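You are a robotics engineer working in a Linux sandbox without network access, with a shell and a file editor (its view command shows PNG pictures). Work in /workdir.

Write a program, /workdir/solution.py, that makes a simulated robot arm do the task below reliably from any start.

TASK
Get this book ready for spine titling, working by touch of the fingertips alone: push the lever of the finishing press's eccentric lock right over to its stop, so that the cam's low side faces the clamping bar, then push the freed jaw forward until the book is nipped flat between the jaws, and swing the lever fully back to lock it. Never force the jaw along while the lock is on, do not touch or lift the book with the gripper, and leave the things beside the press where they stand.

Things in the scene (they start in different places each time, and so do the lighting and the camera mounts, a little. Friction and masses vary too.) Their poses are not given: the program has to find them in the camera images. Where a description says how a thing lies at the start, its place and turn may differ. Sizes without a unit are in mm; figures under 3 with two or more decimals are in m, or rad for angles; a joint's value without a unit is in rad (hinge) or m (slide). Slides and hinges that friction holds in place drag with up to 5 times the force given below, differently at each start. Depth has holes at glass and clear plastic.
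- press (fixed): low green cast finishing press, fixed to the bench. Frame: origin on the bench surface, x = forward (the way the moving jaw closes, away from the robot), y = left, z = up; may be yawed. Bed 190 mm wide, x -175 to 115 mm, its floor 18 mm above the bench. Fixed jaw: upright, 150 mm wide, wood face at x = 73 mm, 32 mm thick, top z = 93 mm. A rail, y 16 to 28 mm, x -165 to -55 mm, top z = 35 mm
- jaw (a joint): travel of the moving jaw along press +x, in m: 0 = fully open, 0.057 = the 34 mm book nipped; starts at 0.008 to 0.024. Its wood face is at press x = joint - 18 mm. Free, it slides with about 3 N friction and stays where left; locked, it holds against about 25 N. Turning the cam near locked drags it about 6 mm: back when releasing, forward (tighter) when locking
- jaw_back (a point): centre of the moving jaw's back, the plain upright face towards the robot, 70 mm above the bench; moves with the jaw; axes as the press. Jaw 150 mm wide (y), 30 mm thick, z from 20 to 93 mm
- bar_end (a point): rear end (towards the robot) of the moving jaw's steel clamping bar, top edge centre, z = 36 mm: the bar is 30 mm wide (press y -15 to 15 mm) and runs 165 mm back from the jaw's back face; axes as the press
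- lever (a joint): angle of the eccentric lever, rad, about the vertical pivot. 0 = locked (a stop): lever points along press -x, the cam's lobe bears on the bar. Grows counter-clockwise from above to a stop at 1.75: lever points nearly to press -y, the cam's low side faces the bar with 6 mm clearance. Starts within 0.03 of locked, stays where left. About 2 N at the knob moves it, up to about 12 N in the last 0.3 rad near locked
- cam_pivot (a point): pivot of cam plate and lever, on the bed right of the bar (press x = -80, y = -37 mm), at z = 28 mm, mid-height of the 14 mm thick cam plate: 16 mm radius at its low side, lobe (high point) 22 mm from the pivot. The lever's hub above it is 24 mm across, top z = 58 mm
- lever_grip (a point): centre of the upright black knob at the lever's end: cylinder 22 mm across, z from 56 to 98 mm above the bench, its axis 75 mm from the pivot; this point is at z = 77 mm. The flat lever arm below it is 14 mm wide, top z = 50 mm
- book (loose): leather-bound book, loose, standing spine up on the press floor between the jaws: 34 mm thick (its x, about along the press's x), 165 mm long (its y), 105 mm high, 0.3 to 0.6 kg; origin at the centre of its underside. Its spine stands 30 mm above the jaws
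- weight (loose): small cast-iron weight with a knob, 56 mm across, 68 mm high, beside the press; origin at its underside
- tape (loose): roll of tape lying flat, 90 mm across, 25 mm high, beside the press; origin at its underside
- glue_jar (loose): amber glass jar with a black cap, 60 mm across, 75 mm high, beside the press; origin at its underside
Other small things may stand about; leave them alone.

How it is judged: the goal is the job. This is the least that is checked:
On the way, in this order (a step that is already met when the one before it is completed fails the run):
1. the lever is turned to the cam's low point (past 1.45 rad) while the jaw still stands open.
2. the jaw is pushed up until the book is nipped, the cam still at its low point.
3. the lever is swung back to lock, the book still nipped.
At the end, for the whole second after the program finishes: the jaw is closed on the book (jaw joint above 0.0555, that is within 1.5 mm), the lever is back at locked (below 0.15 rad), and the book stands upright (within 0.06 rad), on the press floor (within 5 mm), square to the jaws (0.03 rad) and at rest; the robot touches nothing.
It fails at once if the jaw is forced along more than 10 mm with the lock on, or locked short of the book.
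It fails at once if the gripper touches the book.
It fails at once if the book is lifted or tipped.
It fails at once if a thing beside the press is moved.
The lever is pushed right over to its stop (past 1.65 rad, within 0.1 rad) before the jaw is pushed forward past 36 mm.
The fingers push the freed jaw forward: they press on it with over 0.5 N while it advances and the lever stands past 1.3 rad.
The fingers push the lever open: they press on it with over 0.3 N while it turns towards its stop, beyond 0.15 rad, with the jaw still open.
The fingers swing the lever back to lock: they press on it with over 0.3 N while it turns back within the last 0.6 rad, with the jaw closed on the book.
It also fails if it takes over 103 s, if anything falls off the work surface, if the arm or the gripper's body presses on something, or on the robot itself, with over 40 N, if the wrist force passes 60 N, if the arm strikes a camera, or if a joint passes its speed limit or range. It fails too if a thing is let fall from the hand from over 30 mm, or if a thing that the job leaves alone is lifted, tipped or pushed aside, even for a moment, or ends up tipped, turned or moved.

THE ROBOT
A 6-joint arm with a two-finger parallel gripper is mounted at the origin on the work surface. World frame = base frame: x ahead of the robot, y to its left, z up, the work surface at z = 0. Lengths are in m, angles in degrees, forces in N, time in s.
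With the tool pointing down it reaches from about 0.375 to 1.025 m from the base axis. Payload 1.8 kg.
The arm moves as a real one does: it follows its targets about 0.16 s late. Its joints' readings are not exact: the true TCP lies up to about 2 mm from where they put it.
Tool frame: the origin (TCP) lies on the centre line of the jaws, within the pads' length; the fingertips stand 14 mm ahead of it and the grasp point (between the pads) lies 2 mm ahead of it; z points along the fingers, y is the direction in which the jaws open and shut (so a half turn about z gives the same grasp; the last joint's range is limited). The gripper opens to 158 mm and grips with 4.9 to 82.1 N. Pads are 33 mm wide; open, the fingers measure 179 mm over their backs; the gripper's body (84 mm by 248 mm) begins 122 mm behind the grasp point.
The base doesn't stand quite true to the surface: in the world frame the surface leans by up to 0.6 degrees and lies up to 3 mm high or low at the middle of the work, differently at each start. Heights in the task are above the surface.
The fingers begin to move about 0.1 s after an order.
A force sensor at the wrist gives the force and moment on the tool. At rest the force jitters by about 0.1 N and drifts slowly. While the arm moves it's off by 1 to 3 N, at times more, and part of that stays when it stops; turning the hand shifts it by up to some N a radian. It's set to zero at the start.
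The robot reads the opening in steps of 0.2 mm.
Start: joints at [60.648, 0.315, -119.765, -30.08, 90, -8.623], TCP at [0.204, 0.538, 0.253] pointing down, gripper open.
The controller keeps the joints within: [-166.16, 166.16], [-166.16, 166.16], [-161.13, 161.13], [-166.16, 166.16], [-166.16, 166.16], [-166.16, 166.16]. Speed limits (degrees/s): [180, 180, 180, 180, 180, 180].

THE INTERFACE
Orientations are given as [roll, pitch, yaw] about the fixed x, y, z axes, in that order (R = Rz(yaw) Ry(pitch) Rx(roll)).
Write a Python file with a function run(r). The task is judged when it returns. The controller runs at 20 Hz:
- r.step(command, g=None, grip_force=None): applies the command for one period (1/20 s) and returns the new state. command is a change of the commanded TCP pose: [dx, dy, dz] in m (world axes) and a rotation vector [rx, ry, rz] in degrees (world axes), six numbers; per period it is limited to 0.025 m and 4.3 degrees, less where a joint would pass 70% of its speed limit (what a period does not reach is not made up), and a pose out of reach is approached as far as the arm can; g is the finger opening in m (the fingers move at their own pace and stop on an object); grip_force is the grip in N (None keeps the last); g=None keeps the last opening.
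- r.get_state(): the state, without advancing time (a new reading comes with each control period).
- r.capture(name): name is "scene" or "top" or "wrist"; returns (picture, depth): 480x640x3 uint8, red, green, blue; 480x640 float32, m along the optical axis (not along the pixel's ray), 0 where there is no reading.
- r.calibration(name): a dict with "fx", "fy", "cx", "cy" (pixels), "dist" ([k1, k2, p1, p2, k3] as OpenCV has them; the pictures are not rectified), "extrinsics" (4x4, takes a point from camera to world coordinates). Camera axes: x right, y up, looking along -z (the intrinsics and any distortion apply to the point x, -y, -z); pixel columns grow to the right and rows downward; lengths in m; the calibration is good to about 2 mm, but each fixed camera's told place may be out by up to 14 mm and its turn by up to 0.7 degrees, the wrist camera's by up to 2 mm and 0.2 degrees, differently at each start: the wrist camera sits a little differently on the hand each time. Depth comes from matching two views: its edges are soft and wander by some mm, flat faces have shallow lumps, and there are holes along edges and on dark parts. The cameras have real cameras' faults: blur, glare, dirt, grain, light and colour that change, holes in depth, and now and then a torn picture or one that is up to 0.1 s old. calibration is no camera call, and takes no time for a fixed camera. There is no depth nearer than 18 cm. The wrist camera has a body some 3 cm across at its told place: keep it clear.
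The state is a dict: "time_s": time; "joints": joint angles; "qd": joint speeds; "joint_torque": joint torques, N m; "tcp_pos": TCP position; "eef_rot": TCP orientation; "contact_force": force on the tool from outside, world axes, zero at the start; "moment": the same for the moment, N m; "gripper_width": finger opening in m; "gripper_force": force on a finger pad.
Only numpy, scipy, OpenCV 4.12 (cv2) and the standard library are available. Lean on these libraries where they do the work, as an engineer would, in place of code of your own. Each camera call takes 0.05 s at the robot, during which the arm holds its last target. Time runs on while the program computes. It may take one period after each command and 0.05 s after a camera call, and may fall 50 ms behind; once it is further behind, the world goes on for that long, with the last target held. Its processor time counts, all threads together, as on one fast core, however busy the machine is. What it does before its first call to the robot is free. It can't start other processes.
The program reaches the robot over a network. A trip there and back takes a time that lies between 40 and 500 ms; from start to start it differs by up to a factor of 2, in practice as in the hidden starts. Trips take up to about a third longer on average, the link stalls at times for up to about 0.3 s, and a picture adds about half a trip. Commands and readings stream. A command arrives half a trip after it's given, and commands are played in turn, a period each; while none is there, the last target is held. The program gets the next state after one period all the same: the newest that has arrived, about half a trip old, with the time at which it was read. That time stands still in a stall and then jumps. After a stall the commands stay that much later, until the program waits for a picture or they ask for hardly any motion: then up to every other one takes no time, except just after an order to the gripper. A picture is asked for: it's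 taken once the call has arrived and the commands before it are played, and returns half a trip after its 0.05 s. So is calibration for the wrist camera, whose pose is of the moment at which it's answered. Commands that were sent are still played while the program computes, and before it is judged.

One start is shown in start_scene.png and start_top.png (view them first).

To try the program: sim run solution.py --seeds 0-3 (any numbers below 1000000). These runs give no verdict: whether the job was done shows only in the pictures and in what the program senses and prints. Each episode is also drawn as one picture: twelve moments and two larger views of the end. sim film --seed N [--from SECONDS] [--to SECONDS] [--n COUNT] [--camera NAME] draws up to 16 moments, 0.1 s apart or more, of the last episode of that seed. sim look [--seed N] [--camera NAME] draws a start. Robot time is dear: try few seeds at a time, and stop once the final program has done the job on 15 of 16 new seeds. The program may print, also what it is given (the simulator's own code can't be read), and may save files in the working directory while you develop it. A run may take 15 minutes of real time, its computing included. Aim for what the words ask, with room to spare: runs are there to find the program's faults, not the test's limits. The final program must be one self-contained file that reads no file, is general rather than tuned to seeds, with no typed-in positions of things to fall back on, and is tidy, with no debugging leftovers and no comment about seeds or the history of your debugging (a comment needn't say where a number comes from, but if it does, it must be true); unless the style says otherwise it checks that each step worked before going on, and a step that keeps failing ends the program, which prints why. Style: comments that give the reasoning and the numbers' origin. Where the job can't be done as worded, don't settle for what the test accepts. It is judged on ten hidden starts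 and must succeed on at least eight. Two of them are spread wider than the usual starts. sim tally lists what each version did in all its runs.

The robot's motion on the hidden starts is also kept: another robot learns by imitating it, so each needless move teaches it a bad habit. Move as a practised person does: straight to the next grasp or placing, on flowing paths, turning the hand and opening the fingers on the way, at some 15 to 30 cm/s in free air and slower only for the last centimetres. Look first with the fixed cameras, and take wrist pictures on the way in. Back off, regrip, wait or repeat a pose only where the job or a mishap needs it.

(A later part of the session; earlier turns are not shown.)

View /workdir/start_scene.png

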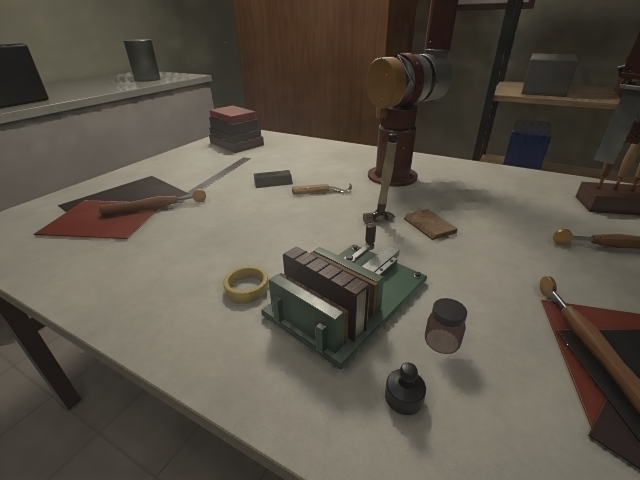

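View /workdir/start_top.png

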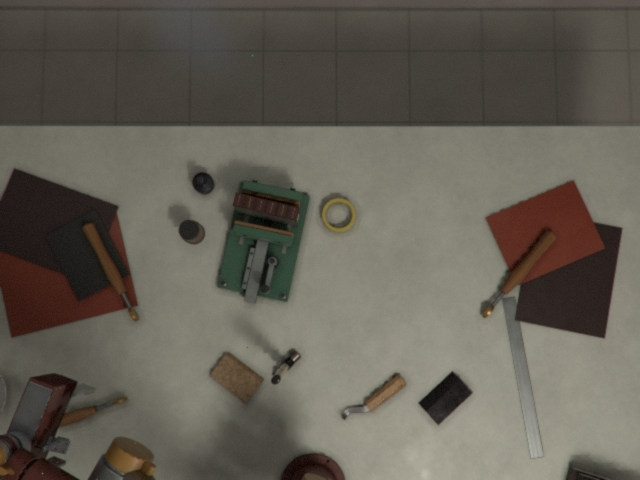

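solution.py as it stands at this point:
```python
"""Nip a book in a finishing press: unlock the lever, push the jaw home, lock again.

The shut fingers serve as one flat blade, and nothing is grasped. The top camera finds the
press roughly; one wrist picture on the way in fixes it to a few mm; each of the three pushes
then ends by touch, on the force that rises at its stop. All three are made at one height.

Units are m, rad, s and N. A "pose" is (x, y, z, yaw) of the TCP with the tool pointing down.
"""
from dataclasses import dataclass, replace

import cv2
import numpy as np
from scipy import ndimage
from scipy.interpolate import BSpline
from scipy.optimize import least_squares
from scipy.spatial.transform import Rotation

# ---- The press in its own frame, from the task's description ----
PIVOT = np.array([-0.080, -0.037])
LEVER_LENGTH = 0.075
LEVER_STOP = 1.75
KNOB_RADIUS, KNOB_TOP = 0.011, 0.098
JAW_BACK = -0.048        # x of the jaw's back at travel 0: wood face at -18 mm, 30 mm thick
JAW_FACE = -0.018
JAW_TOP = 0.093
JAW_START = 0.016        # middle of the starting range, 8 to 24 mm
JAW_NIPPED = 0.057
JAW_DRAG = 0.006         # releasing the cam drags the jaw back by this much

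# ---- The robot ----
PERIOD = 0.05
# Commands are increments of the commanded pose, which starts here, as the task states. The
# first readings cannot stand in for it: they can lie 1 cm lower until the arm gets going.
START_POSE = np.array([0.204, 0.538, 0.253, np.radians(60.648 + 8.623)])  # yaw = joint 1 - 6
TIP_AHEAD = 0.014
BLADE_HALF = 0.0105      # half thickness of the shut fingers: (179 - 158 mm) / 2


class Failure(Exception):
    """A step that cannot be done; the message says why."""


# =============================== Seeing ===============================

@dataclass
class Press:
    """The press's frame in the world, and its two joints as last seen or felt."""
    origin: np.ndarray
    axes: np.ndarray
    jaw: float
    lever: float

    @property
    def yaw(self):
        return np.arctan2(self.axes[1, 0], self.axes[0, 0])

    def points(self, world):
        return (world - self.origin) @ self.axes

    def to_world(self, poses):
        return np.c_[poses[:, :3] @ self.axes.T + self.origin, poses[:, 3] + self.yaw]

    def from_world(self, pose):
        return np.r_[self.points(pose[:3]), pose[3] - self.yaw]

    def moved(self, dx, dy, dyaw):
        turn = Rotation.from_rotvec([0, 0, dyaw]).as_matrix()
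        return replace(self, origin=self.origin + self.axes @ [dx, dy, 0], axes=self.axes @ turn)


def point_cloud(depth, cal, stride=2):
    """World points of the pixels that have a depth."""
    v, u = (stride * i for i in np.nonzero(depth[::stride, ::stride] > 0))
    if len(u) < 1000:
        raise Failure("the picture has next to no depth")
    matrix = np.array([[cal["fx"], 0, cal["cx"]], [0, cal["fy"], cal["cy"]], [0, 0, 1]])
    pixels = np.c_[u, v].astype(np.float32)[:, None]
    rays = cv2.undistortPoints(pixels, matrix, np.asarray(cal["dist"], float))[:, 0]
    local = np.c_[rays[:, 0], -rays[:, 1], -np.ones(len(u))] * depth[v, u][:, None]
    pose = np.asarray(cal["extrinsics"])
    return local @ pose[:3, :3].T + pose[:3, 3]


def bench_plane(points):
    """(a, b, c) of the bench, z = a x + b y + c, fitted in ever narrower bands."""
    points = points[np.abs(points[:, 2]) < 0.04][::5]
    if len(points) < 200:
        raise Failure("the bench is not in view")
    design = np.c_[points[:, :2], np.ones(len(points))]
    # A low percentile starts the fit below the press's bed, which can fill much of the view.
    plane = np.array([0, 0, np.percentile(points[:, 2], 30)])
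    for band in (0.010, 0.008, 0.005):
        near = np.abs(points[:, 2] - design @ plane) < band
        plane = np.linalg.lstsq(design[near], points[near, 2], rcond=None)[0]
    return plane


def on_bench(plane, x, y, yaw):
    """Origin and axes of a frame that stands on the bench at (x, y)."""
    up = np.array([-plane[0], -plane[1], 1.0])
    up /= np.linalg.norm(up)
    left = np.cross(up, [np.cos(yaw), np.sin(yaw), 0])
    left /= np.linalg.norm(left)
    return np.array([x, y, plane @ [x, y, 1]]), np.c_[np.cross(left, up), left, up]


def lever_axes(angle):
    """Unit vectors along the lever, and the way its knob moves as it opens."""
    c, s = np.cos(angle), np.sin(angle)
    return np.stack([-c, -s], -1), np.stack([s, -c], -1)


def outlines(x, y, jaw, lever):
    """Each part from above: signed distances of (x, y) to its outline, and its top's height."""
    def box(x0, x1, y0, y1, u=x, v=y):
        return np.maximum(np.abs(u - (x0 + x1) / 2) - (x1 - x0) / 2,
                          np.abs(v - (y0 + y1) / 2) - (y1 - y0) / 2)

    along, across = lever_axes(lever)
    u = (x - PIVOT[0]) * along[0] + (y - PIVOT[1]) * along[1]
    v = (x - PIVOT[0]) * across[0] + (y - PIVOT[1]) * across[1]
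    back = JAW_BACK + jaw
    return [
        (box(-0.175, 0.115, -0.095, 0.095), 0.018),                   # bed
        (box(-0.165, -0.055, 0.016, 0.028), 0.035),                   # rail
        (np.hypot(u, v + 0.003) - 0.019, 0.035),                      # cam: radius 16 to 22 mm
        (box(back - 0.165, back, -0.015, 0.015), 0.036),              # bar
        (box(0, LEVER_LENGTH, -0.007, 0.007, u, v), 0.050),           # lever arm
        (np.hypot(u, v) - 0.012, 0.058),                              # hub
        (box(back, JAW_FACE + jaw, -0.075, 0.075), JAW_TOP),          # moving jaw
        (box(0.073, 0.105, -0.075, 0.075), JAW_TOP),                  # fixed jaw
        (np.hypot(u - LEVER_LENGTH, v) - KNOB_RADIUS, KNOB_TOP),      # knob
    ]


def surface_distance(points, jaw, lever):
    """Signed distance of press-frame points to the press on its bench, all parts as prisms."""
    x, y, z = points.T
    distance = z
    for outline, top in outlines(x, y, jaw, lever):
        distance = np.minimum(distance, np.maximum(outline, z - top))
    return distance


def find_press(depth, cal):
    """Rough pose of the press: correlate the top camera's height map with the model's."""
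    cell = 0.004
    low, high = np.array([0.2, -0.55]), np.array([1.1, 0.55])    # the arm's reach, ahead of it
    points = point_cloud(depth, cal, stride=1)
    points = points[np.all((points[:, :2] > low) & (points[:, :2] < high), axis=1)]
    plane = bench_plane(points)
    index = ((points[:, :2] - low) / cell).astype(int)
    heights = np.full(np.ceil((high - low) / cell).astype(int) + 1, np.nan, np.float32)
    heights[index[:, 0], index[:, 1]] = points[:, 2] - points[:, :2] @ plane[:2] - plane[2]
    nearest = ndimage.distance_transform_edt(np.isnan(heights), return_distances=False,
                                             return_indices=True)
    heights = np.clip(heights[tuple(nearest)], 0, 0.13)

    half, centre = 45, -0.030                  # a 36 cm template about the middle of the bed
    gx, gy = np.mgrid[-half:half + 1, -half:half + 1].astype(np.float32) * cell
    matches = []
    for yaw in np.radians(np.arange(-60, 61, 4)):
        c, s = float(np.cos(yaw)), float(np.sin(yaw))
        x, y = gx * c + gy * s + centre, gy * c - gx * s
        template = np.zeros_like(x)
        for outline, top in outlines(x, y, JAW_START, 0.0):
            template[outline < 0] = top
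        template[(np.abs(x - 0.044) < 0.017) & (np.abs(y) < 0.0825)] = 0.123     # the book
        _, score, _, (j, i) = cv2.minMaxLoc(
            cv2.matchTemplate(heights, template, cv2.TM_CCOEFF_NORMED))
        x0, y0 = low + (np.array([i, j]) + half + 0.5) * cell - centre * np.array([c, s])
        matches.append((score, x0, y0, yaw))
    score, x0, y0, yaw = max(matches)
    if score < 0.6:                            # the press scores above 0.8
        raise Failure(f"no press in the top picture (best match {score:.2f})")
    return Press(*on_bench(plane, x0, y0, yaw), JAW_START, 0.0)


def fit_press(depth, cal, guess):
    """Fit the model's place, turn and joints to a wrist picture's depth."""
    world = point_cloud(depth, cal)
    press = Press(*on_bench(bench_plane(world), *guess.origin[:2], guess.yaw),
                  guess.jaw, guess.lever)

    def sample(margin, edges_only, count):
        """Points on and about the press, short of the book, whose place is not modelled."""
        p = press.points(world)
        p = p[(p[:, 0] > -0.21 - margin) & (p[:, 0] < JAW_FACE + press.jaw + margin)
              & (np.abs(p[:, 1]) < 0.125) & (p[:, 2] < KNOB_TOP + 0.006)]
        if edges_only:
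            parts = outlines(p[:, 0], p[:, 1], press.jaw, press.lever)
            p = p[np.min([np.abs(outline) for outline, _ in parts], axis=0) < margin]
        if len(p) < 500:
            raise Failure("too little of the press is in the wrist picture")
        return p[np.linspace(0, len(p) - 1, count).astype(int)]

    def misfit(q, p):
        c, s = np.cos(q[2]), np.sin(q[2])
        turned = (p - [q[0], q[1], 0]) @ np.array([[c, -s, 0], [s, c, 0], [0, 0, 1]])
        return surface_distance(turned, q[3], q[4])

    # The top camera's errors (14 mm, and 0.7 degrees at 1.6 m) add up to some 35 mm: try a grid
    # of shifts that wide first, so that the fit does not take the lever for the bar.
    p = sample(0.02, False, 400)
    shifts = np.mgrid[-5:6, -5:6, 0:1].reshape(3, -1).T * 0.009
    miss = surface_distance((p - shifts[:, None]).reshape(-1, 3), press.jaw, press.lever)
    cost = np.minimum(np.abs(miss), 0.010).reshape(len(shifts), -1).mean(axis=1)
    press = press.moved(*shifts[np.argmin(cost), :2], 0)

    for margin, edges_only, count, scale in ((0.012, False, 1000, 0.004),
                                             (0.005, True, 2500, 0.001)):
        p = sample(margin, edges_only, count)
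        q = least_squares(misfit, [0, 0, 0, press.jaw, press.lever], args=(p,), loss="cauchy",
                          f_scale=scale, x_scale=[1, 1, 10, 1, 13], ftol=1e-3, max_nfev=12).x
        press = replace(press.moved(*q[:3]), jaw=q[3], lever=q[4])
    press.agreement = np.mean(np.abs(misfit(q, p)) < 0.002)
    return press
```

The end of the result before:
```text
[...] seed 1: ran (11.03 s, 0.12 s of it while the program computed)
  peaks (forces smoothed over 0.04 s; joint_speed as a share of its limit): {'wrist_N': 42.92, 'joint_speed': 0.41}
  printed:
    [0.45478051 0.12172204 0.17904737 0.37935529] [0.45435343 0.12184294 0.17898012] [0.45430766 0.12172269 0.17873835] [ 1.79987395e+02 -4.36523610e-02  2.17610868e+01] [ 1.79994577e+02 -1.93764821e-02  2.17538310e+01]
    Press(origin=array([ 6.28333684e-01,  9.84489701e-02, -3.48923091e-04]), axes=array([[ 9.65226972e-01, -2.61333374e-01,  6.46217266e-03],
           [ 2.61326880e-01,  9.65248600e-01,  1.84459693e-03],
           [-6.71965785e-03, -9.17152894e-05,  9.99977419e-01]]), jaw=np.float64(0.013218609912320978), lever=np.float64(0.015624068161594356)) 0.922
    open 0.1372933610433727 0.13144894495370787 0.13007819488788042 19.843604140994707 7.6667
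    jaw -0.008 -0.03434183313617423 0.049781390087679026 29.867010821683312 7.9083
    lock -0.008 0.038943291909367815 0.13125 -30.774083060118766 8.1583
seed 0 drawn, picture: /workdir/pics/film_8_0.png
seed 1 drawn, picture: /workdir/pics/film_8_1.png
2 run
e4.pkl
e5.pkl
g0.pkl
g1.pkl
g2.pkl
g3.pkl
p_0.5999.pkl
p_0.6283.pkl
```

```bash
cd /workdir; cat > l.py <<'E'
import pickle,sys,numpy as np
for f in sys.argv[1:]:
  L=pickle.load(open(f,'rb'))[0];print(f)
  for r in L:
    if r[2]>-0.008 or r[0]!='open': print(r[0],'%.2f cmd %.1f meas %.1f /%.1f f %.1f | %.1f %.1f %.1f | %.1f %.1f %.1f w %.1f'%(r[1],r[2]*1e3,r[3]*1e3,r[4]*1e3,*r[5:9],*np.array(r[9:])*1e3))
E
python3 l.py data/p_*
```

```text
data/p_0.5999.pkl
open 4.14 cmd -7.2 meas -32.5 /129.1 f -3.2 | 0.5 -3.6 -3.1 | -153.5 14.9 113.4 w 0.5
open 4.19 cmd -5.3 meas -27.0 /129.1 f -2.1 | 1.6 -2.8 -1.9 | -153.8 9.4 105.7 w 0.5
open 4.24 cmd -3.4 meas -21.8 /129.1 f -1.6 | 0.8 -2.0 -1.5 | -154.0 4.2 99.7 w 0.5
open 4.29 cmd -1.5 meas -17.0 /129.1 f -1.3 | -0.1 -1.3 -2.1 | -154.1 -0.6 95.5 w 0.5
open 4.34 cmd 0.4 meas -13.0 /129.1 f -2.1 | -0.2 -2.1 -2.9 | -154.1 -4.6 93.0 w 0.5
open 4.39 cmd 2.4 meas -10.1 /129.1 f -0.8 | -0.4 -0.7 -2.0 | -153.9 -7.6 92.1 w 0.5
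open 4.44 cmd 4.9 meas -7.9 /129.1 f -1.0 | 0.5 -1.3 -0.6 | -153.6 -9.8 91.9 w 0.5
open 4.48 cmd 8.9 meas -6.1 /129.1 f -0.0 | 0.9 -0.3 -1.5 | -153.8 -11.6 91.2 w 0.5
open 4.54 cmd 13.2 meas -3.2 /129.1 f 0.0 | 1.2 -0.3 -2.4 | -155.1 -14.4 89.8 w 0.5
open 4.59 cmd 17.5 meas -1.3 /129.1 f -0.6 | 0.7 -0.9 -2.4 | -156.1 -16.4 89.3 w 0.5
open 4.64 cmd 21.8 meas -0.4 /129.1 f 2.5 | 3.3 1.8 -3.4 | -156.5 -17.3 89.4 w 0.5
open 4.69 cmd 26.2 meas -0.1 /129.1 f 4.8 | 4.9 3.7 -5.6 | -157.0 -17.6 89.8 w 0.5
open 4.74 cmd 30.5 meas 0.7 /129.1 f 8.5 | 7.3 7.0 -6.9 | -157.6 -18.5 90.1 w 0.5
open 4.79 cmd 34.8 meas 4.0 /129.1 f 7.5 | 3.7 6.9 -4.5 | -158.4 -21.9 90.0 w 0.5
open 4.84 cmd 39.1 meas 7.7 /129.1 f 7.3 | 2.2 7.1 -2.2 | -159.0 -25.7 90.0 w 0.5
open 4.89 cmd 43.5 meas 11.4 /129.1 f 7.7 | 0.6 7.7 1.6 | -159.5 -29.7 90.0 w 0.5
open 4.94 cmd 47.8 meas 16.1 /129.1 f 7.1 | -2.4 7.2 6.8 | -159.7 -34.7 89.9 w 0.5
open 4.98 cmd 52.1 meas 20.6 /129.1 f 4.5 | -2.0 4.4 5.2 | -159.5 -39.3 89.7 w 0.5
open 5.04 cmd 56.4 meas 25.5 /129.1 f 4.9 | -4.0 4.5 3.1 | -159.0 -44.5 89.6 w 0.5
open 5.09 cmd 60.8 meas 29.9 /129.1 f 5.7 | -5.1 5.1 2.6 | -158.4 -49.1 89.5 w 0.5
open 5.14 cmd 65.1 meas 34.4 /129.1 f 4.8 | -7.1 3.5 1.0 | -157.4 -53.7 89.4 w 0.5
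open 5.19 cmd 69.4 meas 38.8 /129.1 f 3.6 | -5.5 2.2 3.4 | -156.2 -58.1 89.2 w 0.5
open 5.23 cmd 73.7 meas 42.4 /129.1 f 3.9 | -4.4 2.7 3.9 | -155.1 -61.8 89.2 w 0.5
open 5.29 cmd 78.1 meas 47.6 /129.1 f 4.0 | -4.2 2.6 3.3 | -153.1 -66.9 89.1 w 0.5
open 5.33 cmd 82.4 meas 51.1 /129.1 f 4.6 | -3.5 3.4 1.5 | -151.7 -70.3 89.1 w 0.5
open 5.39 cmd 86.7 meas 55.3 /129.1 f 6.1 | -2.1 5.8 -1.7 | -149.8 -74.4 89.2 w 0.5
open 5.44 cmd 91.0 meas 58.6 /129.1 f 4.9 | 0.4 5.9 -2.0 | -148.3 -77.6 89.2 w 0.5
open 5.49 cmd 95.4 meas 62.5 /129.1 f 4.8 | -0.7 5.3 -0.6 | -146.2 -81.1 89.2 w 0.5
open 5.54 cmd 99.7 meas 67.0 /129.1 f 5.1 | -1.1 5.6 0.4 | -143.4 -85.0 89.2 w 0.5
open 5.59 cmd 104.0 meas 71.4 /129.1 f 6.7 | -3.7 5.7 0.9 | -140.4 -88.6 89.1 w 0.5
open 5.64 cmd 108.4 meas 75.9 /129.1 f 6.2 | -5.1 3.7 0.8 | -137.2 -92.1 89.1 w 0.5
open 5.69 cmd 112.7 meas 80.5 /129.1 f 5.2 | -3.8 3.6 3.1 | -133.7 -95.5 89.1 w 0.5
open 5.73 cmd 117.0 meas 84.3 /129.1 f 3.9 | -3.4 1.9 2.5 | -130.7 -98.1 89.1 w 0.5
open 5.79 cmd 120.9 meas 89.5 /129.1 f 4.3 | -5.0 0.5 1.8 | -126.3 -101.6 89.1 w 0.5
open 5.84 cmd 123.4 meas 94.1 /129.1 f 4.6 | -5.1 0.6 -0.7 | -122.3 -104.2 89.1 w 0.5
open 5.89 cmd 124.5 meas 98.6 /129.1 f 4.9 | -6.0 -0.6 1.1 | -118.2 -106.6 89.1 w 0.5
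open 5.93 cmd 124.9 meas 102.3 /129.1 f 4.4 | -4.3 1.4 0.8 | -114.7 -108.5 89.1 w 0.5
open 5.99 cmd 125.3 meas 107.4 /129.1 f 4.6 | -4.5 1.3 0.1 | -109.7 -110.7 89.1 w 0.5
open 6.04 cmd 125.7 meas 111.6 /129.1 f 4.3 | -4.7 -0.2 0.0 | -105.6 -112.2 89.1 w 0.5
open 6.09 cmd 126.0 meas 115.0 /129.1 f 4.8 | -4.9 0.6 -1.0 | -102.1 -113.3 89.1 w 0.5
open 6.13 cmd 126.4 meas 117.1 /129.1 f 5.8 | -6.1 -0.3 -1.0 | -100.0 -113.9 89.1 w 0.5
open 6.19 cmd 126.8 meas 119.0 /129.1 f 5.4 | -5.7 -0.7 -0.7 | -98.0 -114.4 89.1 w 0.5
open 6.24 cmd 127.2 meas 120.0 /129.1 f 5.9 | -6.2 -0.3 -0.6 | -97.0 -114.7 89.1 w 0.5
open 6.29 cmd 127.6 meas 120.6 /129.1 f 6.0 | -6.4 -0.7 -0.4 | -96.4 -114.9 89.1 w 0.5
open 6.34 cmd 128.0 meas 121.1 /129.1 f 5.9 | -6.1 -0.3 -0.5 | -95.8 -115.0 89.1 w 0.5
open 6.39 cmd 128.4 meas 121.6 /129.1 f 5.6 | -5.8 -0.2 -0.8 | -95.4 -115.1 89.1 w 0.5
open 6.43 cmd 128.7 meas 121.9 /129.1 f 6.1 | -6.2 -0.2 -0.9 | -95.0 -115.2 89.1 w 0.5
open 6.47 cmd 129.1 meas 122.3 /129.1 f 6.0 | -6.1 -0.1 -0.6 | -94.7 -115.2 89.1 w 0.5
open 6.53 cmd 129.5 meas 122.7 /129.1 f 6.1 | -6.3 -0.7 -0.6 | -94.2 -115.3 89.1 w 0.5
open 6.59 cmd 129.9 meas 123.2 /129.1 f 5.9 | -6.0 -0.4 -1.2 | -93.7 -115.4 89.1 w 0.5
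open 6.64 cmd 130.3 meas 123.5 /129.1 f 5.5 | -5.6 -0.5 -0.7 | -93.3 -115.5 89.1 w 0.5
open 6.69 cmd 130.7 meas 123.9 /129.1 f 4.9 | -5.0 -0.2 -0.5 | -92.9 -115.6 89.1 w 0.5
open 6.74 cmd 131.0 meas 124.3 /129.1 f 5.7 | -5.9 -0.4 -0.6 | -92.5 -115.6 89.1 w 0.5
open 6.79 cmd 131.4 meas 124.7 /129.1 f 5.7 | -5.9 -0.7 -0.9 | -92.1 -115.7 89.1 w 0.5
open 6.84 cmd 131.8 meas 125.1 /129.1 f 5.5 | -5.7 -0.6 -0.4 | -91.7 -115.8 89.1 w 0.5
open 6.88 cmd 132.2 meas 125.4 /129.1 f 5.5 | -5.6 -0.4 -0.1 | -91.4 -115.8 89.1 w 0.5
open 6.94 cmd 132.6 meas 125.8 /129.1 f 5.8 | -5.9 -0.3 -0.5 | -90.9 -115.9 89.1 w 0.5
open 6.99 cmd 133.0 meas 126.2 /129.1 f 5.6 | -5.7 -0.6 -0.5 | -90.5 -115.9 89.1 w 0.5
open 7.04 cmd 133.4 meas 126.6 /129.1 f 5.7 | -5.9 -0.8 -0.5 | -90.1 -116.0 89.1 w 0.5
open 7.09 cmd 133.7 meas 127.0 /129.1 f 6.1 | -6.2 -0.4 -0.4 | -89.7 -116.1 89.1 w 0.5
open 7.14 cmd 134.1 meas 127.4 /129.1 f 5.9 | -6.0 -0.4 0.0 | -89.3 -116.1 89.1 w 0.5
open 7.19 cmd 134.5 meas 127.8 /129.1 f 5.8 | -5.9 -0.5 -0.2 | -88.9 -116.2 89.1 w 0.5
open 7.23 cmd 134.9 meas 128.1 /129.1 f 5.8 | -5.9 -0.1 -0.9 | -88.5 -116.2 89.1 w 0.5
open 7.28 cmd 135.3 meas 128.4 /129.1 f 5.8 | -5.9 -0.9 -1.1 | -88.2 -116.2 89.1 w 0.5
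open 7.34 cmd 135.7 meas 128.9 /129.1 f 5.1 | -5.3 -1.1 -0.7 | -87.6 -116.3 89.1 w 0.5
open 7.38 cmd 136.0 meas 129.3 /129.1 f 5.8 | -5.9 -0.8 -0.6 | -87.3 -116.3 89.1 w 0.5
open 7.43 cmd 136.4 meas 129.6 /129.1 f 5.9 | -6.0 -0.5 -0.7 | -86.9 -116.4 89.1 w 0.5
open 7.49 cmd 136.8 meas 130.0 /129.1 f 7.3 | -7.4 -0.5 1.2 | -86.5 -116.4 89.0 w 0.5
open 7.54 cmd 137.2 meas 130.1 /129.1 f 9.8 | -9.9 0.2 4.0 | -86.4 -116.5 89.0 w 0.5
open 7.59 cmd 137.6 meas 130.2 /129.1 f 12.8 | -12.9 0.3 7.5 | -86.3 -116.6 88.9 w 0.4
open 7.64 cmd 138.0 meas 130.2 /129.1 f 15.5 | -15.5 0.6 10.4 | -86.2 -116.7 88.8 w 0.4
open 7.68 cmd 138.4 meas 130.3 /129.1 f 18.2 | -18.2 1.0 13.3 | -86.1 -116.7 88.8 w 0.4
open 7.74 cmd 138.6 meas 130.4 /129.1 f 20.9 | -20.9 1.7 16.8 | -86.0 -116.8 88.7 w 0.4
open 7.79 cmd 138.8 meas 130.5 /129.1 f 23.4 | -23.3 2.2 20.0 | -85.9 -116.9 88.7 w 0.4
open 7.83 cmd 138.8 meas 130.5 /129.1 f 25.1 | -25.0 2.4 21.9 | -85.8 -116.9 88.7 w 0.4
open 7.88 cmd 138.8 meas 130.6 /129.1 f 28.3 | -28.2 2.8 26.2 | -85.7 -117.0 88.6 w 0.4
open 7.94 cmd 138.8 meas 130.7 /129.1 f 31.5 | -31.4 3.3 29.6 | -85.6 -117.1 88.6 w 0.4
open 7.99 cmd 138.8 meas 130.8 /129.1 f 34.0 | -33.9 3.1 31.8 | -85.5 -117.2 88.5 w 0.4
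jaw 8.03 cmd -8.0 meas -42.6 /41.4 f 34.4 | -34.9 3.4 33.4 | -85.5 -117.2 88.5 w 0.4
jaw 8.08 cmd -8.0 meas -42.6 /41.4 f 35.2 | -35.6 3.9 34.6 | -85.5 -117.2 88.5 w 0.4
jaw 8.13 cmd -8.0 meas -42.6 /41.4 f 35.7 | -36.1 3.7 34.9 | -85.4 -117.2 88.5 w 0.4
jaw 8.18 cmd -8.0 meas -42.6 /41.4 f 35.8 | -36.2 3.9 35.2 | -85.4 -117.3 88.5 w 0.4
jaw 8.24 cmd -8.0 meas -42.6 /41.4 f 35.8 | -36.2 3.8 35.2 | -85.4 -117.3 88.5 w 0.4
lock 8.29 cmd -8.0 meas 38.8 /131.2 f -31.4 | -36.2 3.9 35.1 | -85.4 -117.3 88.5 w 0.4
lock 8.34 cmd -8.0 meas 38.8 /131.2 f -31.5 | -36.3 3.9 35.3 | -85.4 -117.3 88.5 w 0.4
lock 8.38 cmd -8.0 meas 38.8 /131.2 f -31.5 | -36.3 3.8 35.3 | -85.4 -117.2 88.5 w 0.4
lock 8.43 cmd -8.0 meas 38.8 /131.2 f -31.5 | -36.4 3.7 35.2 | -85.4 -117.2 88.5 w 0.4
lock 8.49 cmd -8.0 meas 38.8 /131.2 f -31.6 | -36.4 3.9 35.4 | -85.4 -117.2 88.5 w 0.4
data/p_0.6283.pkl
open 4.16 cmd -7.5 meas -35.0 /130.1 f -0.0 | 0.6 0.1 0.0 | -156.0 18.6 110.5 w 0.5
open 4.21 cmd -5.5 meas -28.7 /130.1 f -1.0 | 0.6 -0.9 -0.7 | -155.4 12.2 103.7 w 0.5
open 4.26 cmd -3.6 meas -22.9 /130.1 f -1.7 | 0.1 -1.7 -0.9 | -154.8 6.4 98.4 w 0.5
open 4.31 cmd -1.7 meas -17.8 /130.1 f -1.0 | 1.4 -0.8 -1.4 | -154.4 1.2 94.6 w 0.5
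open 4.36 cmd 0.2 meas -13.6 /130.1 f -1.3 | 1.1 -1.1 0.7 | -154.2 -3.0 92.5 w 0.5
open 4.41 cmd 2.1 meas -10.7 /130.1 f 0.2 | -0.6 0.1 0.5 | -154.0 -6.0 91.6 w 0.5
open 4.46 cmd 4.5 meas -8.0 /130.1 f 0.1 | -0.4 0.1 -0.1 | -153.8 -8.6 91.7 w 0.5
open 4.51 cmd 8.3 meas -5.7 /130.1 f 0.6 | -0.1 0.6 0.7 | -153.5 -11.0 92.1 w 0.5
open 4.57 cmd 12.7 meas -3.2 /130.1 f -0.2 | 0.7 -0.0 0.8 | -153.8 -13.5 92.2 w 0.5
open 4.61 cmd 17.0 meas -1.7 /130.1 f -0.3 | 0.6 -0.1 0.6 | -154.5 -15.0 91.9 w 0.5
open 4.66 cmd 21.3 meas 0.2 /130.1 f -0.6 | 0.7 -0.5 -0.3 | -155.3 -16.9 91.6 w 0.5
open 4.72 cmd 25.6 meas 1.6 /130.1 f 3.3 | -3.0 2.5 4.0 | -155.6 -18.3 91.5 w 0.5
open 4.75 cmd 30.0 meas 1.9 /130.1 f 7.8 | -5.4 6.5 7.2 | -155.8 -18.6 91.4 w 0.5
open 4.79 cmd 34.3 meas 3.3 /130.1 f 9.7 | -8.2 7.5 8.4 | -156.3 -20.0 91.2 w 0.5
open 4.84 cmd 38.6 meas 7.7 /130.1 f 7.4 | -5.0 5.9 5.4 | -157.1 -24.6 91.2 w 0.5
open 4.91 cmd 42.9 meas 12.8 /130.1 f 6.9 | -4.9 5.2 6.2 | -158.0 -29.9 91.1 w 0.5
open 4.96 cmd 47.3 meas 16.7 /130.1 f 5.0 | -3.9 3.5 5.8 | -158.5 -34.0 91.0 w 0.5
open 5.02 cmd 51.6 meas 22.0 /130.1 f 2.3 | -1.2 2.0 3.2 | -158.9 -39.6 90.6 w 0.5
open 5.06 cmd 55.9 meas 25.7 /130.1 f 4.6 | -3.5 3.1 2.8 | -158.8 -43.5 90.4 w 0.5
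open 5.10 cmd 60.3 meas 29.4 /130.1 f 4.3 | -2.7 3.3 2.8 | -158.4 -47.4 90.4 w 0.5
open 5.15 cmd 64.6 meas 34.0 /130.1 f 2.8 | -3.0 1.1 3.7 | -157.6 -52.2 90.4 w 0.5
open 5.21 cmd 68.9 meas 39.3 /130.1 f 4.0 | -3.9 1.7 2.6 | -156.4 -57.7 90.3 w 0.5
open 5.24 cmd 73.2 meas 42.3 /130.1 f 4.3 | -3.4 2.6 0.9 | -155.5 -60.8 90.3 w 0.5
open 5.31 cmd 77.6 meas 48.3 /130.1 f 4.4 | -5.3 0.3 2.4 | -153.4 -66.8 90.3 w 0.5
open 5.35 cmd 81.9 meas 52.0 /130.1 f 3.4 | -5.0 -1.3 3.2 | -151.9 -70.3 90.3 w 0.5
open 5.41 cmd 86.2 meas 57.1 /130.1 f 4.4 | -5.4 -0.5 0.9 | -149.6 -75.2 90.3 w 0.5
open 5.45 cmd 90.5 meas 60.7 /130.1 f 3.1 | -3.5 -0.0 2.1 | -147.7 -78.6 90.3 w 0.5
open 5.50 cmd 94.9 meas 65.1 /130.1 f 3.8 | -4.7 -1.4 3.1 | -145.2 -82.5 90.3 w 0.5
open 5.56 cmd 99.2 meas 70.1 /130.1 f 1.5 | -2.0 -1.0 3.7 | -142.0 -86.9 90.2 w 0.5
open 5.62 cmd 103.5 meas 75.1 /130.1 f 4.6 | -4.6 0.4 2.5 | -138.6 -91.0 90.2 w 0.5
open 5.66 cmd 107.8 meas 78.7 /130.1 f 2.7 | -3.2 -1.5 2.1 | -136.0 -93.8 90.2 w 0.5
open 5.72 cmd 112.2 meas 83.7 /130.1 f 4.9 | -5.3 -1.4 0.8 | -132.1 -97.4 90.2 w 0.5
open 5.74 cmd 116.5 meas 85.9 /130.1 f 4.4 | -4.5 -0.3 2.1 | -130.4 -98.9 90.2 w 0.5
open 5.81 cmd 120.7 meas 91.6 /130.1 f 4.5 | -4.6 -2.2 2.0 | -125.6 -102.7 90.2 w 0.5
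open 5.85 cmd 123.7 meas 95.1 /130.1 f 3.7 | -3.7 -1.9 2.1 | -122.4 -104.8 90.2 w 0.5
open 5.91 cmd 125.2 meas 100.1 /130.1 f 5.0 | -4.9 -1.0 1.4 | -117.9 -107.5 90.2 w 0.5
open 5.95 cmd 125.8 meas 103.6 /130.1 f 4.9 | -4.7 -2.1 1.5 | -114.5 -109.3 90.2 w 0.5
open 6.01 cmd 126.1 meas 108.6 /130.1 f 3.9 | -3.6 -1.7 3.2 | -109.7 -111.5 90.1 w 0.5
open 6.05 cmd 126.5 meas 112.0 /130.1 f 2.6 | -2.1 -2.3 3.8 | -106.2 -112.9 90.1 w 0.5
open 6.12 cmd 126.9 meas 116.8 /130.1 f 1.4 | -2.0 2.0 2.8 | -101.3 -114.5 90.1 w 0.5
open 6.16 cmd 127.3 meas 118.9 /130.1 f 0.6 | -1.3 2.1 1.6 | -99.2 -115.2 89.9 w 0.5
open 6.21 cmd 127.7 meas 120.1 /130.1 f 2.1 | -2.8 1.8 2.1 | -97.9 -116.0 89.6 w 0.5
open 6.24 cmd 128.1 meas 120.6 /130.1 f 2.2 | -3.0 1.9 2.2 | -97.3 -116.4 89.4 w 0.5
open 6.31 cmd 128.4 meas 121.4 /130.1 f 2.4 | -2.9 1.1 1.2 | -96.5 -116.8 89.3 w 0.5
open 6.36 cmd 128.8 meas 121.9 /130.1 f 2.4 | -3.0 1.0 0.1 | -95.9 -116.9 89.3 w 0.5
open 6.41 cmd 129.2 meas 122.4 /130.1 f 2.4 | -2.6 0.3 -0.5 | -95.3 -117.0 89.4 w 0.5
open 6.46 cmd 129.6 meas 122.9 /130.1 f 2.7 | -2.6 -0.9 -2.6 | -94.8 -117.1 89.4 w 0.5
open 6.50 cmd 130.0 meas 123.3 /130.1 f 2.7 | -2.2 -2.0 -3.7 | -94.4 -117.1 89.5 w 0.5
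open 6.56 cmd 130.4 meas 124.0 /130.1 f 3.1 | -2.6 -1.9 -3.1 | -93.6 -117.1 89.7 w 0.5
open 6.61 cmd 130.8 meas 125.1 /130.1 f 3.1 | -2.5 -2.2 -3.7 | -92.5 -117.0 90.2 w 0.5
open 6.66 cmd 131.1 meas 126.2 /130.1 f 3.3 | -2.4 -2.9 -3.0 | -91.5 -116.8 90.7 w 0.5
open 6.71 cmd 131.5 meas 127.1 /130.1 f 4.2 | -2.9 -3.9 -1.8 | -90.5 -116.6 91.1 w 0.5
open 6.76 cmd 131.9 meas 127.9 /130.1 f 2.9 | -1.8 -3.1 -2.3 | -89.7 -116.5 91.4 w 0.5
open 6.79 cmd 132.3 meas 128.3 /130.1 f 3.4 | -2.3 -3.2 -3.0 | -89.3 -116.4 91.5 w 0.5
open 6.86 cmd 132.7 meas 129.2 /130.1 f 2.7 | -1.7 -2.8 -2.5 | -88.4 -116.2 91.7 w 0.5
open 6.91 cmd 133.1 meas 129.8 /130.1 f 3.5 | -2.1 -3.7 -2.5 | -87.8 -116.1 91.8 w 0.5
open 6.96 cmd 133.4 meas 130.3 /130.1 f 3.6 | -2.4 -3.4 -1.9 | -87.3 -116.0 91.9 w 0.5
open 7.01 cmd 133.8 meas 130.8 /130.1 f 3.4 | -1.8 -4.1 -2.0 | -86.8 -116.0 92.0 w 0.5
open 7.05 cmd 134.2 meas 131.0 /130.1 f 4.4 | -2.8 -4.2 -0.2 | -86.6 -116.0 91.9 w 0.5
open 7.11 cmd 134.6 meas 131.1 /130.1 f 6.8 | -5.8 -3.7 2.8 | -86.5 -116.1 91.9 w 0.5
open 7.16 cmd 135.0 meas 131.1 /130.1 f 8.9 | -8.0 -3.7 4.7 | -86.4 -116.2 91.8 w 0.5
open 7.21 cmd 135.4 meas 131.2 /130.1 f 11.1 | -10.1 -4.4 6.6 | -86.3 -116.3 91.8 w 0.4
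open 7.25 cmd 135.8 meas 131.2 /130.1 f 12.4 | -11.6 -4.5 8.5 | -86.3 -116.3 91.8 w 0.4
open 7.31 cmd 136.1 meas 131.3 /130.1 f 14.8 | -14.2 -4.7 11.2 | -86.2 -116.4 91.7 w 0.4
open 7.36 cmd 136.5 meas 131.3 /130.1 f 16.9 | -16.5 -4.5 13.5 | -86.1 -116.5 91.7 w 0.4
open 7.41 cmd 136.9 meas 131.4 /130.1 f 18.5 | -18.1 -4.9 15.4 | -86.0 -116.6 91.6 w 0.4
open 7.46 cmd 137.3 meas 131.4 /130.1 f 19.8 | -19.8 -4.6 17.8 | -86.0 -116.7 91.6 w 0.4
open 7.51 cmd 137.3 meas 131.5 /130.1 f 22.1 | -22.1 -4.9 19.6 | -85.9 -116.8 91.6 w 0.4
open 7.56 cmd 137.3 meas 131.6 /130.1 f 23.9 | -24.2 -4.7 21.3 | -85.8 -116.8 91.5 w 0.4
open 7.61 cmd 137.3 meas 131.6 /130.1 f 25.5 | -26.1 -4.6 23.3 | -85.8 -116.9 91.5 w 0.4
open 7.67 cmd 137.3 meas 131.7 /130.1 f 27.9 | -28.4 -5.3 25.9 | -85.7 -117.0 91.5 w 0.4
jaw 7.71 cmd -8.0 meas -34.3 /49.8 f 29.9 | -29.5 -4.7 27.5 | -85.6 -117.1 91.4 w 0.4
jaw 7.75 cmd -8.0 meas -34.3 /49.8 f 31.0 | -30.6 -5.1 28.6 | -85.6 -117.1 91.4 w 0.4
jaw 7.80 cmd -8.0 meas -34.3 /49.8 f 31.5 | -31.1 -4.8 29.2 | -85.6 -117.1 91.4 w 0.4
jaw 7.87 cmd -8.0 meas -34.3 /49.8 f 31.5 | -31.2 -4.7 29.0 | -85.6 -117.1 91.4 w 0.4
jaw 7.91 cmd -8.0 meas -34.3 /49.8 f 31.3 | -31.0 -4.8 28.9 | -85.6 -117.1 91.4 w 0.4
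lock 7.96 cmd -8.0 meas 38.9 /131.2 f -30.8 | -31.1 -4.8 28.8 | -85.6 -117.1 91.4 w 0.4
lock 8.01 cmd -8.0 meas 38.9 /131.2 f -30.8 | -31.1 -4.7 28.9 | -85.6 -117.1 91.4 w 0.4
lock 8.06 cmd -8.0 meas 38.9 /131.2 f -30.9 | -31.2 -4.6 29.0 | -85.6 -117.1 91.4 w 0.4
lock 8.11 cmd -8.0 meas 38.9 /131.2 f -30.7 | -31.0 -4.8 28.9 | -85.6 -117.1 91.4 w 0.4
lock 8.16 cmd -8.0 meas 38.9 /131.2 f -30.5 | -30.9 -5.0 28.8 | -85.6 -117.1 91.4 w 0.4
```

```bash
cd /workdir; python3 - <<'E'
s=open('see.py').read()
s=s.replace('''from dataclasses import dataclass, replace
''','''from dataclasses import dataclass, replace
from typing import Callable
''')
s=s.replace('''BLADE_HALF = 0.0105      # half thickness of the shut fingers: (179 - 158 mm) / 2
''','''BLADE_HALF = 0.0105      # half thickness of the shut fingers: (179 - 158 mm) / 2
GRIP_FORCE = 40          # keeps the fingers shut under the pushes

# ---- Heights and places, in the press's frame ----
# Fingertips 80 mm up overlap the knob (top 98) and the jaw (93), yet clear the lever's hub (58)
# and the things beside the press (75 at most). The blade is straight for its lowest 40 mm.
WORK_Z = 0.080 + TIP_AHEAD
CLEAR_Z = 0.140 + TIP_AHEAD                    # fingertips above the book's spine (123 mm)
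# On the way in from the left; from here the wrist camera sees past the fingers to knob and jaw.
LOOK_POSE = np.array([-0.140, 0.065, 0.210, 0.3])

# ---- Speeds ----
FREE_SPEED = 0.28
TOUCH_SPEED = 0.04       # for meeting the knob or the jaw
# Against a stop the arm builds up some 6.5 N per mm, and a reaction takes some 0.35 s (both
# measured), so creeping at 5 mm/s adds about 11 N to the force at which the stop is noticed.
CREEP_SPEED = 0.005
ACCELERATION = 0.6
TURN_RATE = np.radians(78)                     # the controller allows 86 degrees/s

# ---- Pushing ----
GAP = 0.008              # a push begins this far short of the part: the fit is good to some 3 mm
CREEP_ZONE = 0.002       # and creeps from this far short of its stop; the arm trails further back
OVERRUN = 0.016          # command past the stop: allows for the fit, joint friction and yielding
BLOCKED_FORCE = 32       # more than the stiffest lever takes (12 N of cam, 10 N of friction)
TRIES = 3
''')
s=s.replace('''    """Fit the model's place, turn and joints to a wrist picture's depth."""''','''    """Fit the model's place, turn and joints to a wrist picture's depth.

    Returns the press, and the share of the points along its edges that lie within 2 mm of it.
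    """''')
s=s.replace('''    # The top camera's errors''','''    def cost(p, jaw, lever):
        return np.minimum(np.abs(surface_distance(p, jaw, lever)), 0.010)

    # The top camera's errors''')
s=s.replace('''    miss = surface_distance((p - shifts[:, None]).reshape(-1, 3), press.jaw, press.lever)
    cost = np.minimum(np.abs(miss), 0.010).reshape(len(shifts), -1).mean(axis=1)
    press = press.moved(*shifts[np.argmin(cost), :2], 0)
''','''    costs = cost((p - shifts[:, None]).reshape(-1, 3), press.jaw, press.lever)
    press = press.moved(*shifts[np.argmin(costs.reshape(len(shifts), -1).sum(axis=1)), :2], 0)

    # Likewise scan both joints: after a push that went wrong they may stand anywhere.
    p = sample(JAW_NIPPED - press.jaw, False, 1500)
    press.jaw = min(np.linspace(0, JAW_NIPPED, 12), key=lambda j: cost(p, j, press.lever).sum())
    press.lever = min(np.linspace(0, LEVER_STOP, 20), key=lambda a: cost(p, press.jaw, a).sum())
''')
s=s.replace('''    press.agreement = np.mean(np.abs(misfit(q, p)) < 0.002)
    return press
''','''    return press, np.mean(np.abs(misfit(q, p)) < 0.002)
''')
s+='''

def retried(action):
    """The result of a look, taken again if the picture was no good."""
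    for _ in range(TRIES - 1):
        try:
            return action()
        except Failure as why:
            print(f"Looking again: {why}")
    return action()


# =============================== Moving ===============================

def curve(*poses):
    """Smooth path from the first pose to the last, rounding off the corners between."""
    degree = min(3, len(poses) - 1)
    knots = np.r_[[0] * degree, np.linspace(0, 1, len(poses) - degree + 1), [1] * degree]
    return BSpline(knots, np.array(poses), degree)(np.linspace(0, 1, 150))


def schedule(path, speed_limit):
    """One pose per period along the path, from rest to rest, and each one's index in the path."""
    steps = np.diff(path, axis=0)
    ds = np.maximum(np.linalg.norm(steps[:, :3], axis=1), 1e-9)
    bend = np.linalg.norm(np.diff(steps[:, :3] / ds[:, None], axis=0), axis=1) / ds[1:]
    v = np.full(len(path), speed_limit)
    v[1:] = np.minimum(v[1:], TURN_RATE * ds / np.maximum(np.abs(steps[:, 3]), 1e-12))
    v[1:-1] = np.minimum(v[1:-1], np.sqrt(ACCELERATION / np.maximum(bend, 1e-6)))
    v[[0, -1]] = 0
    for i in range(len(ds)):
        v[i + 1] = min(v[i + 1], np.sqrt(v[i] ** 2 + 2 * ACCELERATION * ds[i]))
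    for i in reversed(range(len(ds))):
        v[i] = min(v[i], np.sqrt(v[i + 1] ** 2 + 2 * ACCELERATION * ds[i]))
    times = np.r_[0, np.cumsum(2 * ds / (v[:-1] + v[1:]))]
    ticks = np.arange(1, np.ceil(times[-1] / PERIOD) + 1) * PERIOD
    poses = np.stack([np.interp(ticks, times, column) for column in path.T], axis=1)
    return poses, np.interp(ticks, times, np.arange(len(path)))


class Arm:
    """Streams poses to the robot, fingers shut, and keeps track of the commanded one."""

    def __init__(self, robot):
        self.robot = robot
        self.target = START_POSE
        self.state = robot.get_state()
        self.stale = 0                         # periods since the last new reading

    def step(self, pose):
        change = pose - self.target
        state = self.robot.step([*change[:3], 0, 0, np.degrees(change[3])],
                                g=0.0, grip_force=GRIP_FORCE)
        self.stale = self.stale + 1 if state["time_s"] == self.state["time_s"] else 0
        self.target, self.state = pose, state

    def move(self, path):
        for pose in schedule(path, FREE_SPEED)[0]:
            self.step(pose)

    def settle(self):
        """Let the arm catch up with its target: twice its lag of 0.16 s."""
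        for _ in range(6):
            self.step(self.target)


def look(arm, guess, via):
    """Go by way of the press-frame poses `via` to the look pose and fit the press from there."""
    def fit():
        depth = arm.robot.capture("wrist")[1]
        press, agreement = fit_press(depth, arm.robot.calibration("wrist"), guess)
        if agreement < 0.7:                    # good fits reach about 0.9
            raise Failure(f"the wrist picture fits the press badly ({agreement:.2f})")
        return press

    arm.move(guess.to_world(curve(guess.from_world(arm.target), *via, LOOK_POSE)))
    arm.settle()
    return retried(fit)


# =============================== Pushing ===============================

@dataclass
class Stroke:
    """One push, in the press's frame. Travel is that of the knob or jaw, from where it stands."""
    name: str
    track: Callable        # travels -> the blade's poses, and the directions in which it pushes
    length: float          # travel to the stop
    speed: float
    firm: float            # a force that rises by this much within 1 mm is the stop
    tolerance: float       # how far from its expected place the stop may be felt
    via: list              # the way to the start of the push from the end of the step before


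def lever_track(start, sense):
    """The blade lies flat on the knob and turns with the lever; sense +1 opens, -1 locks."""
    def track(travel):
        angle = start + sense * travel / LEVER_LENGTH
        along, across = lever_axes(angle)
        way = sense * across
        xy = PIVOT + LEVER_LENGTH * along - (KNOB_RADIUS + BLADE_HALF) * way
        return np.c_[xy, np.full_like(angle, WORK_Z), angle], np.c_[way, np.zeros_like(angle)]
    return track


def unlock(press):
    # Sweep down on the knob's left, over the bar. 6 mm at the knob is 0.08 rad.
    return Stroke("unlocking the lever", lever_track(press.lever, +1),
                  (LEVER_STOP - press.lever) * LEVER_LENGTH, speed=0.10, firm=5, tolerance=0.006,
                  via=[[-0.155, 0.025, WORK_Z + 0.015, 0.0]])


def nip(press):
    start = JAW_BACK + press.jaw - BLADE_HALF

    def track(travel):
        poses = np.tile([start, 0.0, WORK_Z, np.pi / 2], (len(travel), 1))
        poses[:, 0] += travel
        return poses, np.tile([1.0, 0.0, 0.0], (len(travel), 1))

    # Back off the knob and cross over the hub to the middle of the jaw. The book's own
    # friction (it weighs up to 6 N) must not be taken for the nip, hence the firmer stop.
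    return Stroke("nipping the book", track, JAW_NIPPED - press.jaw,
                  speed=0.07, firm=8, tolerance=0.003,
                  via=[[-0.104, -0.117, WORK_Z, LEVER_STOP], [-0.102, -0.060, WORK_Z, 1.68],
                       [start - 0.030, -0.005, WORK_Z, np.pi / 2]])


def lock(press):
    # Back off the jaw and pass midway between it (x = 9 mm) and the knob (x = -56 mm).
    return Stroke("locking the lever", lever_track(press.lever, -1),
                  press.lever * LEVER_LENGTH, speed=0.10, firm=6, tolerance=0.006,
                  via=[[-0.018, 0.0, WORK_Z, np.pi / 2], [-0.020, -0.050, WORK_Z, 1.68],
                       [-0.020, -0.098, WORK_Z, 1.8]])


def push(arm, press, stroke, from_above):
    """Approach and push in one motion until the stop is felt.

    Returns how far beyond its expected place the stop was, or raises Failure. Either way the
    blade may still bear on the part: the caller's next move must back off at once.
    """
    travel = np.arange(-GAP, stroke.length + OVERRUN, 0.0005)
    line, ways = stroke.track(travel)
    run_up = line[0] - np.r_[GAP * ways[0], 0]             # so as to arrive head on
    via = [np.r_[run_up[:2], LOOK_POSE[2], run_up[3]],
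           np.r_[run_up[:2], CLEAR_Z, run_up[3]]] if from_above else stroke.via
    approach = curve(press.from_world(arm.target), *via, run_up, line[0])[:-1]
    speeds = np.select([travel > stroke.length - CREEP_ZONE, travel < 0.004],
                       [CREEP_SPEED, TOUCH_SPEED], stroke.speed)
    poses, index = schedule(press.to_world(np.r_[approach, line]),
                            np.r_[np.full(len(approach), FREE_SPEED), speeds])
    commanded = np.interp(index - len(approach), np.arange(len(travel)), travel)

    felt = []                                              # (travel reached, force against it)
    for pose, goal in zip(poses, commanded):
        # While the link stalls nothing can be felt, so do not creep on blindly.
        while goal > stroke.length - CREEP_ZONE and arm.stale > 1:
            arm.step(arm.target)
        arm.step(pose)
        if goal <= travel[0]:
            continue
        offsets = press.points(arm.state["tcp_pos"]) - line[:, :3]
        k = np.argmin(np.linalg.norm(offsets, axis=1))
        reached = travel[k] + offsets[k] @ ways[k]
        force = -arm.state["contact_force"] @ press.axes @ ways[k]
        felt.append((reached, force))
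        # Friction and the cam differ from start to start, so a stop is told by its stiffness.
        rise = force - min(f for u, f in felt if u > reached - 0.001)
        beyond = reached - stroke.length
        if beyond > stroke.tolerance:
            break
        if beyond > -stroke.tolerance and rise > stroke.firm:
            return beyond
        if force > BLOCKED_FORCE:
            raise Failure(f"blocked {-1000 * beyond:.0f} mm short of the stop")
    raise Failure("no stop was felt")


def way_out(arm, press, stroke):
    """Press-frame poses that take the blade straight back off the part, then up."""
    here = press.from_world(arm.target)
    line, ways = stroke.track(np.linspace(0, stroke.length, 30))
    way = ways[np.argmin(np.linalg.norm(line[:, :3] - here[:3], axis=1))]
    back = here - np.r_[0.018 * way, 0]
    return [back, np.r_[back[:2], CLEAR_Z, back[3]]]


def withdraw(arm, press, stroke):
    arm.move(press.to_world(curve(press.from_world(arm.target), *way_out(arm, press, stroke))))
    arm.settle()


def carry_out(arm, press, plan):
    """Make one push; if it goes wrong, look where things stand and push again from there.

    Returns the press as last seen, the stroke that was made, and the stop's offset.
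    """
    for attempt in range(1, TRIES + 1):
        stroke = plan(press)
        try:
            beyond = push(arm, press, stroke, from_above=attempt > 1)
        except Failure as why:
            if attempt == TRIES:
                withdraw(arm, press, stroke)
                raise Failure(f"{stroke.name} failed {TRIES} times: {why}") from why
            print(f"Retrying {stroke.name}: {why}")
            back, up = way_out(arm, press, stroke)
            press = look(arm, press, [back, up, up])       # a doubled corner is cut less
        else:
            print(f"Done {stroke.name}: stop felt {1000 * beyond:+.1f} mm from its expected place")
            return press, stroke, beyond


def nip_book(robot):
    press = retried(lambda: find_press(robot.capture("top")[1], robot.calibration("top")))
    arm = Arm(robot)

    # Stay at the starting height for most of the way: tall tools may stand on the bench.
    start = press.from_world(arm.target)
    cruise = 0.2 * start + 0.8 * LOOK_POSE
    cruise[2] = start[2]
    press = look(arm, press, [cruise])

    press, _, beyond = carry_out(arm, press, unlock)
    # The lever met its stop moving along the press's x, with the hand turned as for the jaw:
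    # so that touch also corrects where the jaw's stop is expected.
    press = replace(press.moved(beyond, 0, 0), lever=LEVER_STOP, jaw=max(press.jaw - JAW_DRAG, 0))

    press, _, _ = carry_out(arm, press, nip)
    press = replace(press, jaw=JAW_NIPPED)

    press, stroke, _ = carry_out(arm, press, lock)
    withdraw(arm, press, stroke)


def run(r):
    try:
        nip_book(r)
    except Failure as why:
        print(f"Stopped: {why}")
'''
open('solution.py','w').write(s)
E
cat > dbg_tail.py <<'E'

# ---- debug harness
import pickle
_run=run; _push=push; _fit=fit_press
LOG=[];CTX=[None];FITS=[];ALL=[]
def push(arm,press,stroke,from_above):
    CTX[0]=(press,stroke); return _push(arm,press,stroke,from_above)
def fit_press(d,c,g):
    p,a=_fit(d,c,g);print('fit',p.origin.round(4),'yaw %.3f jaw %.4f lever %.3f agree %.2f'%(p.yaw,p.jaw,p.lever,a));FITS.append((d,c,g,p));return p,a
_step=Arm.step
def step(self,pose):
    _step(self,pose);ALL.append((pose,self.state))
    if CTX[0]:
        p,st=CTX[0];LOG.append((st.name,st.length,p.from_world(pose),p.points(self.state['tcp_pos']),self.state['contact_force']@p.axes,self.state['time_s']))
Arm.step=step
def run(r):
    _run(r)
    w=(r.capture('wrist'),r.calibration('wrist'))
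    pickle.dump((LOG,FITS,w,ALL),open('/workdir/data/r_%.4f_%.4f.pkl'%tuple(FITS[0][3].origin[:2]),'wb'))
E
cat > l.py <<'E'
import pickle,sys,numpy as np
for f in sys.argv[1:]:
  L=pickle.load(open(f,'rb'))[0];print(f)
  for r in L: print(r[0][:3],'%.2f cmd %.1f %.1f %.1f %.2f | %.1f %.1f %.1f | F %.1f %.1f %.1f'%(r[5],*r[2][:3]*1e3,r[2][3],*r[3]*1e3,*r[4]))
E
cat solution.py dbg_tail.py > dbg.py; sim run dbg.py --seeds 0-1; ls data
```

```text
seed 0: ran (25.73 s, 0.12 s of it while the program computed)
  peaks (forces smoothed over 0.04 s; joint_speed as a share of its limit): {'wrist_N': 42.54, 'joint_speed': 0.48}
  printed:
    fit [0.6002 0.0638 0.004 ] yaw -0.291 jaw 0.0215 lever 0.035 agree 0.91
    Done unlocking the lever: stop felt +0.7 mm from its expected place
    Done nipping the book: stop felt -0.4 mm from its expected place
    Retrying locking the lever: no stop was felt
    fit [0.6007 0.0651 0.0043] yaw -0.288 jaw 0.0570 lever 0.004 agree 0.89
    Done locking the lever: stop felt -0.9 mm from its expected place
seed 1: ran (19.6 s, 0.12 s of it while the program computed)
  peaks (forces smoothed over 0.04 s; joint_speed as a share of its limit): {'wrist_N': 43.6, 'joint_speed': 0.46}
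  printed:
    fit [ 6.279e-01  9.920e-02 -1.000e-04] yaw 0.271 jaw 0.0133 lever 0.022 agree 0.92
    Done unlocking the lever: stop felt +0.6 mm from its expected place
    Done nipping the book: stop felt +0.4 mm from its expected place
    Done locking the lever: stop felt -0.8 mm from its expected place
seed 0 drawn, picture: /workdir/pics/film_10_0.png
seed 1 drawn, picture: /workdir/pics/film_10_1.png
2 run
e4.pkl
e5.pkl
g0.pkl
g1.pkl
g2.pkl
g3.pkl
p_0.5999.pkl
p_0.6283.pkl
r_0.6002_0.0638.pkl
r_0.6279_0.0992.pkl
```

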